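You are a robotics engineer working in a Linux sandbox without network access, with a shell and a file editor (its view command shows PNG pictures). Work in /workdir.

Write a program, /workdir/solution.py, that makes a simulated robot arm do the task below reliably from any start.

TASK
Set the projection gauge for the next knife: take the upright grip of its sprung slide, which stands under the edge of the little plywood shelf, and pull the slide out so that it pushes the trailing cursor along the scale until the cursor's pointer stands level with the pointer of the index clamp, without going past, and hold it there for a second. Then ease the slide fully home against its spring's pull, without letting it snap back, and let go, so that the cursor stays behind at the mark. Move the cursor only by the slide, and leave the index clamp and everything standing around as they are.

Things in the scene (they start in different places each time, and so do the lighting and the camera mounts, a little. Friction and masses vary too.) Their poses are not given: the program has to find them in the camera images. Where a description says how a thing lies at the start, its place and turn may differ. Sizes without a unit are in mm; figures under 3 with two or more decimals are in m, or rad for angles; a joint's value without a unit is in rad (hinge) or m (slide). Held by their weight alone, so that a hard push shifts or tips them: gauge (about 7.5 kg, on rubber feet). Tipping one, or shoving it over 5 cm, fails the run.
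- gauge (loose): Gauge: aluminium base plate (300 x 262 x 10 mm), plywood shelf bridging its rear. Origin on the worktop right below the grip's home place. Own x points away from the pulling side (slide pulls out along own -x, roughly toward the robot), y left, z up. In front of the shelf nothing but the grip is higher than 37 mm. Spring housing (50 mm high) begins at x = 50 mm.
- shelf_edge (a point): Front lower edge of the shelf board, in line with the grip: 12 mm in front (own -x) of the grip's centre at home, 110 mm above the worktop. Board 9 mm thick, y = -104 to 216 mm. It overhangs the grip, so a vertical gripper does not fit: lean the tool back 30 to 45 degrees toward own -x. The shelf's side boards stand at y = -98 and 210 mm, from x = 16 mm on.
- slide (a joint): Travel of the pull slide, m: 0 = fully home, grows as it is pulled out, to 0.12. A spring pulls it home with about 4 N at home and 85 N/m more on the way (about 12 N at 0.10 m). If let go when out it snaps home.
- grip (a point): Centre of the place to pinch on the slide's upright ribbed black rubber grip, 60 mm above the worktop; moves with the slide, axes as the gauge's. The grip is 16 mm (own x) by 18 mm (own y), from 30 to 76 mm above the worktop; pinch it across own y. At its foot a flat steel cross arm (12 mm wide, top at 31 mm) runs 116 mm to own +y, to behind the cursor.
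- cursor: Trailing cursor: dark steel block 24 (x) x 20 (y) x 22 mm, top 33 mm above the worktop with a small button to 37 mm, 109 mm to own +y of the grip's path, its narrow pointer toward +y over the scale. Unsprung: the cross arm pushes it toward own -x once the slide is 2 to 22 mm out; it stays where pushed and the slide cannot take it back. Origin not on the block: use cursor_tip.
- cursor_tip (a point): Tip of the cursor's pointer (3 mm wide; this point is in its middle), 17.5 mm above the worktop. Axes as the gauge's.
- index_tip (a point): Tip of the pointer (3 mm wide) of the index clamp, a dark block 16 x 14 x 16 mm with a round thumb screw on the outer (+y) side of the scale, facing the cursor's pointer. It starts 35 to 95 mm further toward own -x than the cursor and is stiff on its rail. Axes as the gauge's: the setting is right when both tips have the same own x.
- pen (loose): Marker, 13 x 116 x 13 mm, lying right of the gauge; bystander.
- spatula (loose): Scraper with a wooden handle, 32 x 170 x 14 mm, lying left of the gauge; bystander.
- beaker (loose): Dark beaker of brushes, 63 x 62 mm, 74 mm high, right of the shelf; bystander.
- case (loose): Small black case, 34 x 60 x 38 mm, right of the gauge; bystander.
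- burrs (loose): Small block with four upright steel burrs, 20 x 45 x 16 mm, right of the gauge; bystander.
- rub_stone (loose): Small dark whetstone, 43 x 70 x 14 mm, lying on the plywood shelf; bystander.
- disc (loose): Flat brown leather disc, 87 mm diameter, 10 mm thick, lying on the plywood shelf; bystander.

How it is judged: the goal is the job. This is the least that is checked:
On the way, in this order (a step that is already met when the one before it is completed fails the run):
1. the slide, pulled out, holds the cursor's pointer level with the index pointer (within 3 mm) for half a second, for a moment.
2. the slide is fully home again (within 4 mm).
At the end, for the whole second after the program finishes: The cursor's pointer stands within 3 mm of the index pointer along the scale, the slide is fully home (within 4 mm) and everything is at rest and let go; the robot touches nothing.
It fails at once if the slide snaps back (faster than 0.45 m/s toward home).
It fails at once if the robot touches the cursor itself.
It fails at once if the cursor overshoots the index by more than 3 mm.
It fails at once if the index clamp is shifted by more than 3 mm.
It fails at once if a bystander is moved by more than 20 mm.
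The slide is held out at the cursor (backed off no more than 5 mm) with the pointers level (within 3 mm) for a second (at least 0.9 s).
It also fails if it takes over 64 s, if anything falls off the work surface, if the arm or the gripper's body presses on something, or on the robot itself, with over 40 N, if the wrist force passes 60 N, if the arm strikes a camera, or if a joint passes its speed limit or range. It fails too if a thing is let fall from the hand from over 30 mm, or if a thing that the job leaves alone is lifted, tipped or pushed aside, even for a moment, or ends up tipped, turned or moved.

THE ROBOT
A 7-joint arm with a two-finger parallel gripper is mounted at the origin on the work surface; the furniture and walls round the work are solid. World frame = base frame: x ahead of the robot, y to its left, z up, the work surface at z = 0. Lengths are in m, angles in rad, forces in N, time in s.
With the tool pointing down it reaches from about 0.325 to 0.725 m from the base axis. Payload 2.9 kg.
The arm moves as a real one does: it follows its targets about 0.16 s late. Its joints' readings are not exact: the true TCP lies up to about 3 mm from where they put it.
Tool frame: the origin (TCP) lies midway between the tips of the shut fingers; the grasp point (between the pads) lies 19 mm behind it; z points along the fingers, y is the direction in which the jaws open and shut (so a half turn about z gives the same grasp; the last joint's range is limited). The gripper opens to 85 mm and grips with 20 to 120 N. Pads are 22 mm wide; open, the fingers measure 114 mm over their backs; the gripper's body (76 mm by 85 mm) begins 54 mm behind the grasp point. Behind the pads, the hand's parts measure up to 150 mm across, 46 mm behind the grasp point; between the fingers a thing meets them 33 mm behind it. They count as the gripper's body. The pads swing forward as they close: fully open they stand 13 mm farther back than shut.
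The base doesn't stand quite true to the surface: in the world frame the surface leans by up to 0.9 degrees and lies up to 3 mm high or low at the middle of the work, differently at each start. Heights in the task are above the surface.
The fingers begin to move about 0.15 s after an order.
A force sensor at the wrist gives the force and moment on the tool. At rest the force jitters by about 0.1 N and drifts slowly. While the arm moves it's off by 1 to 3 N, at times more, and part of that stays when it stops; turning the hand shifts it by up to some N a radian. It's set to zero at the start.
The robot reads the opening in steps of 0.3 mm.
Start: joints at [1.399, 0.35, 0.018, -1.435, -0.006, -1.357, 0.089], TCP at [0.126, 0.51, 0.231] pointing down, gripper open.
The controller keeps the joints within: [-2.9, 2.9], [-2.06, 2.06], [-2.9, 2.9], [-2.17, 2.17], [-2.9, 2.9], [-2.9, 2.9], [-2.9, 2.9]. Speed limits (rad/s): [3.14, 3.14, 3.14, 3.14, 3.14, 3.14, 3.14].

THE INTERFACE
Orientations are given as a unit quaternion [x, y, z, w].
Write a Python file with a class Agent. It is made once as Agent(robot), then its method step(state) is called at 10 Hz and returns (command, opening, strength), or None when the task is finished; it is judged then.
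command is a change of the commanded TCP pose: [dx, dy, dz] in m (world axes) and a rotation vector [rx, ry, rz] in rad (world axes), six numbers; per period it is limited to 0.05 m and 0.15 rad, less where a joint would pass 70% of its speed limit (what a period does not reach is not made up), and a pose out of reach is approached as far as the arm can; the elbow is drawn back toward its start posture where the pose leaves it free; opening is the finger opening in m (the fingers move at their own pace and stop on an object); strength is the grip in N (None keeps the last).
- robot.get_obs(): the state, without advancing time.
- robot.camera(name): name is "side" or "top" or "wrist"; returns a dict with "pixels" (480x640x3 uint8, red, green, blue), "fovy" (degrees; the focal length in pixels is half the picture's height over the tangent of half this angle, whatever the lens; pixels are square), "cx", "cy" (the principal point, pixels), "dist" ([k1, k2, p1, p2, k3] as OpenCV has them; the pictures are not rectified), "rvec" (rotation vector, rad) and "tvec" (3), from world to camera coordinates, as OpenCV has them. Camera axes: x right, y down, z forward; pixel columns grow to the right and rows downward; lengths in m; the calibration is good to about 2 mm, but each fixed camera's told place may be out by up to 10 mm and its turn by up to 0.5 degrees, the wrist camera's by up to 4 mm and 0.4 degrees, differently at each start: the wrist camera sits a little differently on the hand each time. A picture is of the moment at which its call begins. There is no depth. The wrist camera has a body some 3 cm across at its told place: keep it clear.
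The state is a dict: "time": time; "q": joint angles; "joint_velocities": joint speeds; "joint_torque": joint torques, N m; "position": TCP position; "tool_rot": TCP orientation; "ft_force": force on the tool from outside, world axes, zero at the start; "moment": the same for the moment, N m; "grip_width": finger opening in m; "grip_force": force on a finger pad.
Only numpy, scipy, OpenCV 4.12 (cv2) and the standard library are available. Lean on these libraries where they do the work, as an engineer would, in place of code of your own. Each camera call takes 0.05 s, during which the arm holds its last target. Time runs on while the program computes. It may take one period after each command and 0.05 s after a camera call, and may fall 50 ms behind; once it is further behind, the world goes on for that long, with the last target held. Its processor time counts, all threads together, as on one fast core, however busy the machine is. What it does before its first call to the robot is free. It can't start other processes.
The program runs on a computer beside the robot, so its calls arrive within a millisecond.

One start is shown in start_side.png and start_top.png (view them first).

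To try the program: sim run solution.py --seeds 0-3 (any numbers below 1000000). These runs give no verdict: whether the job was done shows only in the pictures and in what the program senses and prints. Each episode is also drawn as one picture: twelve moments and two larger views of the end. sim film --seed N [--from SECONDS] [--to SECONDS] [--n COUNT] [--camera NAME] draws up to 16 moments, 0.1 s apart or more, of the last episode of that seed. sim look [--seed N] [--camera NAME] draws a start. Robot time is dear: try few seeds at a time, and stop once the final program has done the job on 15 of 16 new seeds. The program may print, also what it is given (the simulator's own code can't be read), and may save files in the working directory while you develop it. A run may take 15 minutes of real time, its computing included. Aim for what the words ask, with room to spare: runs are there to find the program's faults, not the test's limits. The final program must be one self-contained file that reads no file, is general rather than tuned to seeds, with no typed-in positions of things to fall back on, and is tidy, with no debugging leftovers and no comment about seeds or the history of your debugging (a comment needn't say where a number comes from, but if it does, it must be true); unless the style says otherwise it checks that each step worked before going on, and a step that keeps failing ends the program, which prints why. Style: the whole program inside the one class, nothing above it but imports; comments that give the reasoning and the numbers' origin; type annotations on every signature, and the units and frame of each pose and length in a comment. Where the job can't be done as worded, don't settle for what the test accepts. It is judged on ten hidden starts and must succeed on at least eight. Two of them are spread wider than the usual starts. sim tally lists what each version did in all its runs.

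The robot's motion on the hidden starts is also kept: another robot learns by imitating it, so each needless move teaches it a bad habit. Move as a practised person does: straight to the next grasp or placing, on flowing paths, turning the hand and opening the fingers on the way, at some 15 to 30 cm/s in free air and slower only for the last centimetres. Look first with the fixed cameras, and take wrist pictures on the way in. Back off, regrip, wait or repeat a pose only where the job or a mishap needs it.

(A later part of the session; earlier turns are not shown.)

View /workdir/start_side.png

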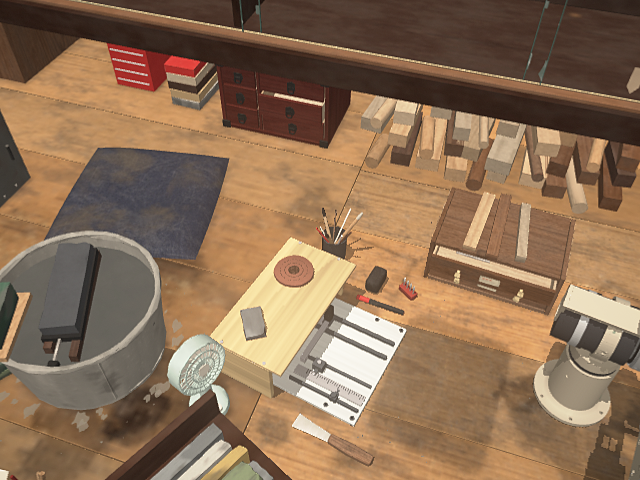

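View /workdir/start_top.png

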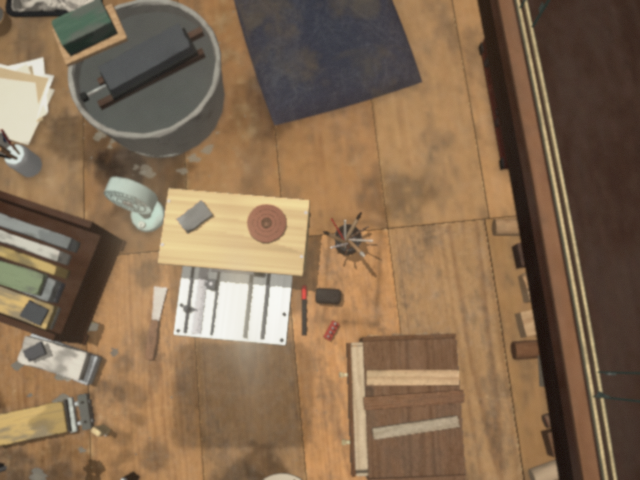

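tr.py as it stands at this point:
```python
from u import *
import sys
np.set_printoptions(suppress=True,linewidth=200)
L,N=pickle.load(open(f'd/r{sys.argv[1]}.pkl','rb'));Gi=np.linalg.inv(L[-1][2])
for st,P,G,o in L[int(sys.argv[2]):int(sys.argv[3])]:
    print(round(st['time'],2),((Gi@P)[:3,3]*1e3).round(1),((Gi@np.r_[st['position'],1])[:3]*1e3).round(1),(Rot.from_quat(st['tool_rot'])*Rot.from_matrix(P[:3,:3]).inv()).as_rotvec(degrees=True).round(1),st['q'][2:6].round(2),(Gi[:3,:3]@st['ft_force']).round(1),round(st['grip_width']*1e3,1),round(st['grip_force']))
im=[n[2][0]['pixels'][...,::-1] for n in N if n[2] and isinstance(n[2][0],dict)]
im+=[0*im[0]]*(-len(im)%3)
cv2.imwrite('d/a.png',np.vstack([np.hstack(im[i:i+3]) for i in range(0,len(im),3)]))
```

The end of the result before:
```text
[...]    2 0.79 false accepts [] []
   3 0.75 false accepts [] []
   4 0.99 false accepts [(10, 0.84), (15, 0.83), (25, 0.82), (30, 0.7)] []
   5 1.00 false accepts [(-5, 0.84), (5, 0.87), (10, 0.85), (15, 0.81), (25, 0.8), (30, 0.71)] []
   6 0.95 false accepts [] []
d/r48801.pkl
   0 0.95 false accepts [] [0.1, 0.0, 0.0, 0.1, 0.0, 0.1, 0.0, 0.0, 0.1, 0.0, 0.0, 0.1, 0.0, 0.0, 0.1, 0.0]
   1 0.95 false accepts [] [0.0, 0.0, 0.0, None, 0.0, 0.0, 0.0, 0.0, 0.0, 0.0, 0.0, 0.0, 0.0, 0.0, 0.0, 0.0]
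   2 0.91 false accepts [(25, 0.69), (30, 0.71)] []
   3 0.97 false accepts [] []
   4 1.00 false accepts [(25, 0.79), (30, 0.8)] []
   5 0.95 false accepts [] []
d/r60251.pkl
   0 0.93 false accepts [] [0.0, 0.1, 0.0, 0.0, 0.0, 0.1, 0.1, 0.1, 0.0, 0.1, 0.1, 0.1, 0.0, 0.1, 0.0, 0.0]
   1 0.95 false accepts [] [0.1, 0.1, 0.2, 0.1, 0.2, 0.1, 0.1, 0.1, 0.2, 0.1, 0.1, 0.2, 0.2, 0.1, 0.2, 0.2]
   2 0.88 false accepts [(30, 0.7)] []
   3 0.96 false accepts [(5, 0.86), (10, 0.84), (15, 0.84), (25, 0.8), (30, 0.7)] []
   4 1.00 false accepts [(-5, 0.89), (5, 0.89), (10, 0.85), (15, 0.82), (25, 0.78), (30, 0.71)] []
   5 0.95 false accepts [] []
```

```bash
cd /workdir; cat solution.py dev.txt > dev.py; for s in 45 25 15 28; do sim run dev.py --seeds $s; done | tee o.txt;  python3 tr.py $(grep -oP 'log \K\d+' o.txt|tail -1) 26 125
```

```text
seed 45: ran (15.6 s)
  peaks (forces smoothed over 0.04 s; joint_speed as a share of its limit): {'wrist_N': 18.36, 'joint_speed': 0.64}
  printed:
     t3.10 [-113  180  164] share 0.96 [-8.3  5.6  3.1]
          loc -106.32 
     t3.25 [-109  139  154] share 0.95 [ 0.6 -0.4 -0.4]
          loc -106.39 
     t4.10 [-90  22  89] share 0.91 [ 1.6 -0.2 -1.8]
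     pinch 5.55-6.05 [ 4.4  1.6 46.5] [ 4.8 -1.9 -8.4] gauge [ 0.574 -0.229  0.001] [0.3 0.5 6.6]
     t7.55 [-70   1  47] share 0.99 [-0.   0.6 -0.2]
          loc -92.56 exp -92.44
     t8.30 [-83   0  46] share 0.99 [-0.   0.4 -0.1]
          loc -105.41 exp -105.38
     let go 11.35 travel 0.02 [-3.9  2.9 13.5]
     done 12.8 max q4 -2.15
     t14.25 [-102  138  130] share 0.96 [-2.1  0.8  0.5]
    SHORT BY 0.79 mm
    log 29788 cpu 0.039
seed 45 drawn, picture: /workdir/pics/film_12_45.png
1 run
seed 25: ran (14.5 s)
  peaks (forces smoothed over 0.04 s; joint_speed as a share of its limit): {'wrist_N': 12.64, 'joint_speed': 0.34}
  printed:
     t2.70 [-122  180  169] share 0.96 [11.6  5.8 -0.6]
          loc -82.94 
     t2.85 [-124  140  161] share 0.95 [ 0.3 -0.2 -0.8]
          loc -82.88 
     t3.80 [-87  15  79] share 0.96 [ 1.1 -0.6 -0.5]
     pinch 5.15-5.65 [ 2.5  0.5 47. ] [-4.8  2.1  6.5] gauge [ 0.621 -0.107 -0.002] [ 0.5  0.7 -6. ]
     t6.85 [-49   0  47] share 0.98 [-0.  -0.1 -0.2]
          loc -69.53 exp -69.61
     t7.50 [-62   0  47] share 0.98 [ 0.2 -0.1 -0.1]
          loc -82.39 exp -82.39
     let go 10.35 travel 0.10 [-0.   0.8  2.7]
     done 11.7 max q4 -2.09
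     t13.15 [-99 139 130] share 0.96 [-1.1  0.4  0.8]
    SHORT BY -0.45 mm
    log 29997 cpu 0.038
seed 25 drawn, picture: /workdir/pics/film_13_25.png
1 run
seed 15: ran (15.75 s)
  peaks (forces smoothed over 0.04 s; joint_speed as a share of its limit): {'wrist_N': 20.23, 'joint_speed': 0.68}
  printed:
     t2.20 [-128  184  170] share 0.67 [ 2.2 -8.3  2.4]
          loc -81.4 
     t2.35 [-123  162  162] share 0.82 [ 0.2 -0.3 -2.2]
          loc -81.22 
     t3.40 [-79  18  77] share 0.81 [ 4.9  1.3 -0.8]
     pinch 4.65-5.95 [ 2.1 -0.2 47.6] [0.2 6.  1.6] gauge [ 0.511 -0.024 -0.001] [  1.   -0.4 -15.3]
     t7.15 [-49   0  48] share 0.81 None
     t7.30 [-53   0  48] share 0.98 [-0.3 -0.2 -1.5]
          loc -72.91 exp -73.02
     t8.55 [-60   0  48] share 0.98 [ 0.2 -0.2 -1.4]
          loc -80.92 exp -80.55
     let go 11.60 travel -0.22 [-1.   7.3  6.2]
     done 12.9 max q4 -2.17
     t14.40 [-99 143 132] share 0.95 [-2.2  2.6 -1. ]
    SHORT BY -0.12 mm
    log 47960 cpu 0.040
seed 15 drawn, picture: /workdir/pics/film_14_15.png
1 run
seed 28: ran (16.0 s)
  peaks (forces smoothed over 0.04 s; joint_speed as a share of its limit): {'wrist_N': 21.06, 'joint_speed': 0.66}
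  printed:
     t2.20 [-126  177  169] share 0.97 [  8.3 -13.6   2.9]
          loc -88.57 
     t2.35 [-126  162  157] share 0.96 [ 0.3 -0.1  0.2]
          loc -88.59 
     t3.30 [-83  22  83] share 0.92 [ 3.2  0.9 -0.1]
     pinch 4.65-5.45 [ 3.   0.3 46.2] [-1.7 -5.   0.8] gauge [ 0.522 -0.014  0.003] [  0.5  -0.6 -15.7]
     t6.75 [-55   0  47] share 0.98 [ 0.3 -0.3 -0.4]
          loc -75.95 exp -75.68
     t8.60 [-66   0  47] share 0.98 [ 0.4 -0.3 -0.1]
          loc -87.91 exp -87.44
     let go 11.75 travel -0.13 [-0.1  0.7 15. ]
     done 13.2 max q4 -2.17
     t14.65 [-98 143 132] share 0.96 [-1.3  1.5  1. ]
    SHORT BY 0.37 mm
    log 46832 cpu 0.039
seed 28 drawn, picture: /workdir/pics/film_15_28.png
1 run
2.8 [-99.8  44.  104.5] [-112.6   82.2  123.4] [-0.1  1.9  0. ] [-0.99 -2.17 -0.2  -0.39] [0.6 0.  0.6] 51.1 0
2.9 [-95.6  31.8  94.4] [-109.8   68.5  115.6] [-0.1  1.8  0.4] [-1.05 -2.17  0.   -0.34] [-0.4 -0.3 -0.2] 40.1 0
3.0 [-90.4  21.4  84.5] [-106.8   57.5  107.7] [-0.   1.5  0.8] [-1.08 -2.17  0.19 -0.31] [-0.4  0.1  0.6] 40.1 0
3.1 [-83.9  13.   75.1] [-101.6   45.2   99.4] [0.1 1.2 0.8] [-1.08 -2.17  0.35 -0.28] [-1.1  0.7 -1.2] 40.1 0
3.2 [-75.8   7.   66.7] [-94.2  31.3  91.7] [0.1 0.7 0.4] [-1.07 -2.17  0.48 -0.26] [0.2 0.6 0.1] 40.1 0
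3.3 [-65.2   3.5  60.1] [-86.8  20.4  82.8] [0.  0.4 0.1] [-1.03 -2.17  0.57 -0.23] [0.  0.1 0.5] 40.1 0
3.45 [-54.7   1.7  55.4] [-76.8   7.1  70.8] [-0.3  0.3 -0.3] [-0.97 -2.17  0.63 -0.19] [0.7 0.6 0.2] 40.1 0
3.55 [-44.6   0.7  52.2] [-72.3   2.5  62.2] [-0.5  0.6 -0.1] [-0.92 -2.17  0.64 -0.17] [-1.1 -0.2 -0.7] 40.1 0
3.65 [-35.4   0.3  50.1] [-63.1  -0.1  56.4] [-0.5  0.6 -0.1] [-0.86 -2.16  0.64 -0.16] [-0.8  0.5  0.5] 40.1 0
3.75 [-27.2   0.1  48.8] [-52.4  -3.1  52.5] [-0.4  0.5 -0.3] [-0.82 -2.14  0.64 -0.15] [-0.  -0.1 -0.4] 40.1 0
3.85 [-20.   0.  48.] [-41.8  -5.1  50.7] [-0.2  0.3 -0.6] [-0.78 -2.12  0.64 -0.14] [-1.  -0.3 -0.5] 40.1 0
3.95 [-13.9  -0.   47.5] [-32.4  -4.3  49.9] [ 0.1  0.1 -0.6] [-0.76 -2.11  0.64 -0.14] [-0.9 -0.8 -0.1] 40.1 0
4.05 [-8.7 -0.  47.2] [-23.8  -3.5  49.3] [ 0.2 -0.1 -0.7] [-0.74 -2.09  0.64 -0.14] [-0.5  0.   0. ] 40.1 0
4.15 [-4.6 -0.  47.1] [-15.5  -1.2  48.9] [ 0.2 -0.3 -0.5] [-0.72 -2.07  0.64 -0.14] [-0.1  0.2  0.3] 40.1 0
4.25 [-1.4 -0.  47. ] [-9.3  1.6 47.9] [ 0.1 -0.3 -0.2] [-0.71 -2.06  0.64 -0.15] [-1.  -0.1 -0.2] 40.1 0
4.35 [ 0.7 -0.  47. ] [-4.8  3.6 46.9] [ 0.1 -0.3 -0. ] [-0.7  -2.04  0.64 -0.15] [-0.1 -0.6 -0. ] 40.1 0
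4.45 [ 1.8 -0.  47. ] [-1.4  4.6 46.2] [ 0.1 -0.2  0.1] [-0.69 -2.03  0.63 -0.15] [-0.6 -0.2  0.2] 40.1 0
4.55 [ 2. -0. 47.] [ 0.9  4.8 46. ] [ 0.1 -0.1  0.2] [-0.69 -2.03  0.63 -0.16] [-0.7 -0.1  0.1] 40.1 0
4.65 [ 2. -0. 47.] [ 2.3  4.5 45.9] [ 0.1 -0.1  0.2] [-0.68 -2.02  0.63 -0.16] [-0.6 -0.   0.3] 40.1 0
4.75 [ 2. -0. 47.] [ 2.9  3.9 46. ] [ 0.  -0.1  0.2] [-0.68 -2.02  0.63 -0.16] [-0.4 -0.   0.3] 40.1 0
4.85 [ 2. -0. 47.] [ 2.9  3.1 45.9] [ 0.  -0.   0.2] [-0.68 -2.02  0.63 -0.16] [-0.3  0.1  0.1] 40.1 0
4.95 [ 2. -0. 47.] [ 3.   2.6 45.9] [-0.   0.   0.2] [-0.68 -2.02  0.63 -0.16] [-0.6  0.1 -0. ] 40.1 0
5.05 [ 2. -0. 47.] [ 3.   2.3 45.8] [-0.   0.   0.2] [-0.68 -2.02  0.63 -0.16] [-0.5  0.   0.2] 40.1 0
5.15 [ 2. -0. 47.] [ 3.   2.2 45.8] [-0.   0.   0.2] [-0.68 -2.02  0.63 -0.16] [-0.4  0.   0. ] 34.2 0
5.25 [ 2. -0. 47.] [ 3.1  1.1 45.9] [ 0.   0.  -0.1] [-0.68 -2.02  0.63 -0.16] [-0.8 -8.4  2.7] 19.3 5
5.35 [ 2. -0. 47.] [ 3.   0.4 46.1] [-0.   0.1 -0. ] [-0.68 -2.02  0.63 -0.16] [-2.5 -5.5  1.5] 16.3 68
5.45 [ 1. -0. 47.] [ 3.   0.3 46.2] [-0.   0.1 -0. ] [-0.68 -2.02  0.63 -0.16] [-2.4 -4.9  0.8] 16.3 68
5.55 [-3. -0. 47.] [ 2.9  0.3 46.2] [-0.   0.1 -0. ] [-0.68 -2.02  0.63 -0.16] [ 0.1 -4.1 -0.5] 16.3 68
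5.65 [-9. -0. 47.] [ 2.   0.3 46.2] [-0.   0.1  0. ] [-0.68 -2.03  0.63 -0.16] [ 4.6 -2.2 -3.9] 16.3 68
5.75 [-16.4  -0.   47. ] [-1.   0.2 46.3] [ 0.   0.1 -0. ] [-0.69 -2.03  0.63 -0.16] [ 6.7 -1.8 -7.3] 16.3 68
5.85 [-23.3  -0.   47. ] [-5.8  0.2 46.4] [-0.   0.1 -0. ] [-0.7  -2.05  0.63 -0.15] [ 7.6 -2.1 -7.9] 16.3 68
5.95 [-29.7  -0.   47. ] [-12.    0.1  46.4] [-0.   0.1 -0. ] [-0.71 -2.06  0.63 -0.15] [ 7.8 -2.7 -8.7] 16.3 68
6.05 [-35.5  -0.   47. ] [-18.6   0.1  46.5] [-0.   0.1 -0. ] [-0.72 -2.08  0.63 -0.14] [ 8.2 -2.4 -9.3] 16.3 68
6.15 [-40.9  -0.   47. ] [-25.1   0.   46.5] [-0.   0.1 -0. ] [-0.73 -2.09  0.64 -0.14] [ 9.4 -2.7 -9.6] 16.3 68
6.25 [-45.8  -0.   47. ] [-31.2  -0.   46.6] [-0.  0. -0.] [-0.74 -2.1   0.64 -0.13] [ 9.6 -2.4 -9.1] 16.3 68
6.35 [-50.2  -0.   47. ] [-36.9  -0.   46.7] [-0.1 -0.  -0. ] [-0.75 -2.12  0.65 -0.13] [  9.7  -2.7 -10.1] 16.3 68
6.45 [-54.  -0.  47.] [-42.1  -0.1  46.7] [-0.1 -0.  -0. ] [-0.76 -2.13  0.66 -0.12] [10.  -3.1 -9.6] 16.3 68
6.55 [-57.4  -0.   47. ] [-46.8  -0.1  46.8] [-0.1 -0.1 -0.1] [-0.77 -2.14  0.67 -0.12] [10.5 -3.  -9.9] 16.3 68
6.65 [-60.3  -0.   47. ] [-50.9  -0.2  46.8] [-0.1 -0.1 -0.1] [-0.78 -2.15  0.69 -0.12] [ 11.2  -3.3 -10.4] 16.3 68
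6.75 [-62.4  -0.   47. ] [-54.7  -0.2  46.9] [-0.1 -0.2 -0. ] [-0.8  -2.15  0.71 -0.12] [ 11.1  -3.5 -11.4] 16.3 68
6.9 [-64.3  -0.   47. ] [-59.2  -0.1  47. ] [-0.1 -0.2  0. ] [-0.81 -2.16  0.75 -0.12] [ 11.   -4.1 -14.7] 16.3 69
7.0 [-65.7  -0.   47. ] [-61.7  -0.1  47.1] [-0.  -0.2  0.1] [-0.82 -2.16  0.77 -0.13] [ 11.6  -4.7 -16.9] 16.3 69
7.1 [-66.5  -0.   47. ] [-63.7  -0.1  47.1] [ 0.  -0.2  0.1] [-0.83 -2.16  0.8  -0.13] [ 11.6  -4.7 -16.3] 16.3 69
7.2 [-66.9  -0.   47. ] [-65.   -0.1  47.1] [ 0.  -0.3  0.1] [-0.84 -2.16  0.82 -0.13] [ 11.6  -4.5 -14.3] 16.3 69
7.3 [-66.9  -0.   47. ] [-65.6  -0.1  47.1] [-0.  -0.4  0.1] [-0.84 -2.16  0.84 -0.13] [ 11.5  -4.7 -12.6] 16.3 69
7.4 [-66.9  -0.   47. ] [-65.7  -0.1  47.1] [-0.  -0.5  0.1] [-0.85 -2.16  0.85 -0.13] [ 11.4  -4.5 -11.9] 16.3 69
7.5 [-66.9  -0.   47. ] [-65.7  -0.2  47.1] [-0.1 -0.5  0.1] [-0.85 -2.16  0.86 -0.13] [ 10.5  -4.3 -10.3] 16.3 69
7.6 [-66.9  -0.   47. ] [-65.6  -0.1  47.1] [-0.1 -0.6  0.1] [-0.85 -2.16  0.87 -0.13] [ 9.8 -4.2 -8.9] 16.3 69
7.7 [-66.9  -0.   47. ] [-65.6  -0.1  47. ] [-0.1 -0.6  0.1] [-0.85 -2.16  0.87 -0.13] [10.  -4.2 -8.3] 16.3 69
7.8 [-66.9  -0.   47. ] [-65.6  -0.1  47.1] [-0.1 -0.7  0.1] [-0.85 -2.16  0.88 -0.13] [10.8 -4.1 -8.4] 16.3 69
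7.9 [-66.9  -0.   47. ] [-65.7  -0.1  47.1] [-0.1 -0.7  0.1] [-0.85 -2.16  0.88 -0.13] [11.4 -3.8 -8.9] 16.3 69
8.0 [-66.9  -0.   47. ] [-65.8  -0.1  47.1] [-0.1 -0.7  0.1] [-0.85 -2.16  0.89 -0.13] [11.6 -3.8 -8.2] 16.3 69
8.1 [-66.9  -0.   47. ] [-65.9  -0.1  47.1] [-0.1 -0.7  0.1] [-0.85 -2.16  0.89 -0.13] [11.4 -3.6 -7.9] 16.3 69
8.2 [-66.9  -0.   47. ] [-66.   -0.1  47.1] [-0.1 -0.7  0.1] [-0.85 -2.16  0.9  -0.13] [11.3 -3.7 -7.7] 16.3 69
8.3 [-66.9  -0.   47. ] [-66.1  -0.1  47.1] [-0.1 -0.8  0.1] [-0.86 -2.16  0.9  -0.13] [11.4 -3.5 -7.4] 16.3 69
8.4 [-66.9  -0.   47. ] [-66.3  -0.1  47. ] [-0.1 -0.8  0.1] [-0.86 -2.16  0.9  -0.13] [11.3 -3.4 -7.3] 16.3 69
8.5 [-66.9  -0.   47. ] [-66.4  -0.1  47.1] [-0.1 -0.8  0.1] [-0.86 -2.16  0.9  -0.13] [11.3 -3.5 -7.2] 16.3 69
8.6 [-66.9  -0.   47. ] [-66.5  -0.1  47.1] [-0.1 -0.8  0.1] [-0.86 -2.16  0.91 -0.13] [11.5 -3.5 -7.2] 16.3 69
8.75 [-66.9  -0.   47. ] [-66.6  -0.1  47.1] [-0.1 -0.8  0.1] [-0.86 -2.16  0.91 -0.13] [11.5 -3.5 -7.2] 16.3 69
8.85 [-66.9  -0.   47. ] [-66.7  -0.1  47. ] [-0.1 -0.8  0.1] [-0.86 -2.16  0.91 -0.13] [11.5 -3.5 -7.3] 16.3 69
8.95 [-66.9  -0.   47. ] [-66.7  -0.1  47.1] [-0.1 -0.8  0.1] [-0.86 -2.16  0.91 -0.13] [11.5 -3.6 -7.1] 16.3 69
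9.05 [-66.9  -0.   47. ] [-66.7  -0.1  47.1] [-0.1 -0.8  0.1] [-0.86 -2.16  0.91 -0.13] [11.4 -3.6 -7.2] 16.3 69
9.15 [-66.9  -0.   47. ] [-66.8  -0.1  47.1] [-0.1 -0.8  0.1] [-0.86 -2.16  0.91 -0.13] [11.5 -3.5 -7. ] 16.3 69
9.25 [-66.9  -0.   47. ] [-66.8  -0.1  47.1] [-0.1 -0.8  0.1] [-0.86 -2.16  0.91 -0.13] [11.4 -3.5 -7.1] 16.3 69
9.35 [-66.9  -0.   47. ] [-66.8  -0.1  47.1] [-0.2 -0.8  0.1] [-0.86 -2.16  0.91 -0.13] [11.5 -3.7 -7. ] 16.3 69
9.45 [-66.9  -0.   47. ] [-66.8  -0.1  47.1] [-0.2 -0.8  0.1] [-0.86 -2.16  0.92 -0.13] [11.5 -3.6 -7. ] 16.3 69
9.55 [-66.9  -0.   47. ] [-66.9  -0.1  47.1] [-0.1 -0.8  0.1] [-0.86 -2.16  0.92 -0.13] [11.4 -3.5 -7.1] 16.3 69
9.65 [-66.9  -0.   47. ] [-66.9  -0.1  47.1] [-0.1 -0.8  0.1] [-0.86 -2.16  0.92 -0.13] [11.5 -3.5 -7.1] 16.3 69
9.75 [-64.5  -0.   47. ] [-66.9  -0.1  47.1] [-0.1 -0.8  0.1] [-0.86 -2.16  0.92 -0.13] [11.6 -3.6 -7.1] 16.3 69
9.85 [-59.7  -0.   47. ] [-66.9  -0.1  47. ] [-0.2 -0.8  0.1] [-0.86 -2.16  0.92 -0.13] [11.  -3.5 -5.7] 16.3 70
9.95 [-52.5  -0.   47. ] [-66.5  -0.3  47. ] [-0.1 -0.7  0.1] [-0.86 -2.16  0.92 -0.14] [ 8.2  1.7 -0.8] 16.3 70
10.05 [-44.7  -0.   47. ] [-63.3  -0.3  46.9] [-0.1 -0.7  0.1] [-0.86 -2.15  0.92 -0.14] [ 8.2  0.8 -0.9] 16.3 70
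10.15 [-37.4  -0.   47. ] [-57.8  -0.2  46.9] [-0.  -0.7  0. ] [-0.85 -2.14  0.92 -0.14] [7.6 0.6 0.3] 16.3 70
10.25 [-30.8  -0.   47. ] [-50.9  -0.1  46.8] [-0.  -0.7 -0. ] [-0.84 -2.13  0.91 -0.15] [ 7.2  0.1 -0.2] 16.3 70
10.35 [-24.7  -0.   47. ] [-43.6  -0.1  46.8] [-0.  -0.7 -0. ] [-0.83 -2.11  0.91 -0.16] [6.4 0.3 0.1] 16.3 71
10.45 [-19.2  -0.   47. ] [-36.6  -0.   46.7] [-0.  -0.7 -0. ] [-0.82 -2.09  0.91 -0.16] [6.  1.  0.1] 16.3 71
10.55 [-14.4  -0.   47. ] [-30.    0.   46.6] [-0.  -0.6 -0. ] [-0.81 -2.08  0.91 -0.17] [5.6 0.9 0.1] 16.3 71
10.65 [-10.1  -0.   47. ] [-23.9   0.1  46.6] [ 0.  -0.6 -0. ] [-0.8  -2.06  0.9  -0.18] [4.9 1.  0.6] 16.3 71
10.75 [-6.4 -0.  47. ] [-18.4   0.1  46.5] [ 0.  -0.6 -0. ] [-0.79 -2.05  0.9  -0.18] [4.5 1.3 0.9] 16.3 71
10.85 [-3.4 -0.  47. ] [-13.4   0.2  46.4] [ 0.  -0.6 -0. ] [-0.79 -2.04  0.9  -0.19] [4.1 0.9 3.9] 16.3 71
10.95 [-0.9 -0.  47. ] [-8.6  0.2 46.4] [-0.  -0.6 -0. ] [-0.78 -2.03  0.9  -0.19] [3.9 1.3 7.2] 16.3 71
11.05 [ 0.9 -0.  47. ] [-4.8  0.3 46.3] [-0.  -0.6 -0. ] [-0.78 -2.02  0.9  -0.2 ] [3.6 1.4 8. ] 16.3 72
11.15 [ 2.2 -0.  47. ] [-1.9  0.3 46.3] [-0.  -0.6 -0. ] [-0.78 -2.01  0.89 -0.2 ] [3.5 1.5 8.1] 16.3 72
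11.25 [ 2.9 -0.  47. ] [ 0.3  0.3 46.3] [-0.  -0.6  0. ] [-0.77 -2.    0.89 -0.2 ] [3.3 1.7 7.5] 16.3 72
11.35 [ 3. -0. 47.] [ 1.8  0.3 46.3] [-0.1 -0.6  0. ] [-0.77 -2.    0.89 -0.2 ] [3.4 1.7 7.4] 16.3 72
11.45 [ 3. -0. 47.] [ 2.7  0.3 46.2] [-0.1 -0.5  0. ] [-0.77 -2.    0.88 -0.2 ] [3.3 1.7 7.5] 16.3 72
11.55 [ 3.4 -0.  47. ] [ 3.1  0.3 46.2] [-0.1 -0.5  0. ] [-0.77 -2.    0.88 -0.2 ] [1.6 1.6 9.8] 16.3 72
11.65 [ 3.8 -0.  47. ] [ 3.1  0.4 46.1] [-0.1 -0.5  0.1] [-0.77 -2.    0.88 -0.2 ] [ 0.3  1.  13. ] 16.3 72
11.75 [ 3.8 -0.  47. ] [ 3.1  0.4 46.1] [-0.1 -0.5  0.1] [-0.76 -2.    0.87 -0.2 ] [-0.7  0.8 15. ] 16.3 73
11.85 [ 3.8 -0.  47. ] [ 3.1  0.4 46.1] [-0.1 -0.4  0.1] [-0.76 -2.    0.87 -0.2 ] [-2.6  0.2 15.8] 16.3 73
11.95 [ 3.8 -0.  47. ] [ 0.6  0.7 43.8] [0.1 0.1 0.1] [-0.76 -2.    0.87 -0.21] [-0.9 -0.2 -2.2] 22.3 0
12.05 [-2.8 -0.  51.6] [ 0.4  0.5 43.3] [0.2 0.2 0. ] [-0.76 -2.    0.86 -0.21] [-1.5 -0.7 -1.2] 37.1 0
12.15 [-15.9  -0.   60.7] [ 0.5  0.8 43.6] [0.1 0.2 0. ] [-0.76 -2.    0.86 -0.21] [-0.2 -0.8 -0.6] 40.1 0
12.25 [-27.8  -0.   69. ] [-2.2  1.4 47. ] [-0.   0.1  0.1] [-0.78 -2.    0.85 -0.21] [-0.4 -0.3 -0.3] 40.1 0
12.35 [-38.   -0.   76.2] [-10.7   1.1  54. ] [-0.1  0.   0.1] [-0.82 -2.02  0.84 -0.23] [-0.1 -0.3  0.1] 40.1 0
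12.45 [-46.6  -0.   82.2] [-21.1   1.2  62.2] [-0.1  0.   0.1] [-0.87 -2.04  0.83 -0.24] [ 0.4 -0.  -0.2] 40.1 0
12.55 [-53.5  -0.   87. ] [-31.3   1.3  70.1] [-0.1 -0.   0.1] [-0.92 -2.05  0.82 -0.25] [ 0.4 -0.4 -0.1] 40.1 0
12.65 [-58.9  -0.   90.7] [-40.6   1.4  77.1] [-0.1 -0.   0.1] [-0.97 -2.07  0.81 -0.27] [-0.3  0.  -0.2] 40.1 0
12.75 [-62.5  -0.   93.3] [-48.9   2.1  83.1] [-0.1 -0.   0.2] [-1.01 -2.08  0.8  -0.28] [-0.1 -0.2  0.2] 40.1 0
```

```bash
cd /workdir; cat > reach.py <<'E'
exec(open('kin.py').read().split('for lean')[0])
from scipy.optimize import minimize
for yaw in(0,-16,16):
 for lean in(26,28,30,32):
  R=Rot.from_euler('z',yaw,degrees=True)*Rot.from_euler('y',-np.radians(lean))*Rot.from_euler('x',np.pi);o=[]
  for sw in(.6,1.0,1.4):
    def con(v):
        p,r=fk(v);return np.r_[p[1],p[2]-.047,(Rot.from_matrix(r)*R.inv()).as_rotvec()]
    r=minimize(lambda v:fk(v)[0][0],[.7,.4,-.8,-2.16,.9,-.12,-.8],constraints=dict(type='eq',fun=con),bounds=[(-2.9,2.9),(-2,2),(-sw,sw),(-2.17,0),(-2.9,2.9),(-2.9,2.9),(-2.9,2.9)],method='SLSQP');o.append((round(r.fun,3),r.x[[1,2,4,5]].round(1).tolist()))
  print(yaw,lean,o)
E
python3 reach.py; python3 -c "
import cv2,glob,numpy as np
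o=[]
for f in sorted(glob.glob('d/end*.png')):
    i=cv2.imread(f);i=(255*(i/255)**.6).astype('u1');i[::6,200]=(0,0,255);cv2.putText(i,f[5:-4],(10,790),0,1,(0,0,255),2);o.append(i[:,70:330] if 0 else i)
o+=[0*o[0]]*(-len(o)%5)
cv2.imwrite('d/a.png',np.vstack([np.hstack(o[i:i+5]) for i in range(0,len(o),5)]))"
```

View /workdir/d/a.png

```text
2.5139685994438098e-05
[[ 0.      0.      0.1139]
 [ 0.      0.0328  0.1139]
 [-0.      0.0328  0.2119]
 [-0.     -0.0285  0.2119]
 [ 0.     -0.0285  0.1927]
 [-0.     -0.0263  0.1927]
 [ 0.     -0.0263  0.1564]
 [-0.     -0.      0.1564]] 6.661338147750939e-16
0 26 [(np.float64(0.445), [0.4, -0.6, 0.6, -0.3]), (np.float64(0.412), [0.5, -1.0, 1.1, -0.4]), (np.float64(0.399), [0.9, -1.4, 1.6, -0.9])]
0 28 [(np.float64(0.451), [0.4, -0.6, 0.7, -0.2]), (np.float64(0.42), [0.5, -1.0, 1.2, -0.4]), (np.float64(0.41), [1.0, -1.4, 1.6, -0.9])]
0 30 [(np.float64(0.456), [0.4, -0.6, 0.9, -0.2]), (np.float64(0.429), [0.5, -1.0, 1.4, -0.4]), (np.float64(0.422), [1.0, -1.4, 1.7, -0.9])]
0 32 [(np.float64(0.461), [0.4, -0.6, 1.1, -0.2]), (np.float64(0.439), [0.6, -1.0, 1.5, -0.4]), (np.float64(0.433), [1.0, -1.4, 1.8, -0.9])]
-16 26 [(np.float64(0.465), [0.4, -0.6, 0.1, -0.2]), (np.float64(0.414), [0.6, -1.0, 0.9, -0.3]), (np.float64(0.392), [1.0, -1.4, 1.5, -0.8])]
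-16 28 [(np.float64(0.477), [0.5, -0.6, 0.0, -0.2]), (np.float64(0.422), [0.6, -1.0, 0.9, -0.3]), (np.float64(0.403), [1.0, -1.4, 1.5, -0.7])]
-16 30 [(np.float64(0.491), [0.5, -0.6, -0.0, -0.1]), (np.float64(0.429), [0.6, -1.0, 1.0, -0.3]), (np.float64(0.413), [1.0, -1.4, 1.6, -0.7])]
-16 32 [(np.float64(0.508), [0.5, -0.6, -0.2, -0.1]), (np.float64(0.436), [0.6, -1.0, 1.1, -0.2]), (np.float64(0.423), [1.0, -1.4, 1.7, -0.7])]
16 26 [(np.float64(0.424), [0.3, -0.6, 0.9, -0.4]), (np.float64(0.401), [0.5, -1.0, 1.3, -0.6]), (np.float64(0.391), [0.9, -1.4, 1.6, -1.1])]
16 28 [(np.float64(0.431), [0.3, -0.6, 1.0, -0.4]), (np.float64(0.41), [0.5, -1.0, 1.3, -0.6]), (np.float64(0.401), [1.0, -1.4, 1.7, -1.1])]
16 30 [(np.float64(0.438), [0.3, -0.6, 1.2, -0.4]), (np.float64(0.419), [0.5, -1.0, 1.4, -0.6]), (np.float64(0.412), [1.0, -1.4, 1.7, -1.1])]
16 32 [(np.float64(0.446), [0.4, -0.6, 1.3, -0.4]), (np.float64(0.428), [0.5, -1.0, 1.5, -0.6]), (np.float64(0.423), [1.0, -1.4, 1.8, -1.1])]
```

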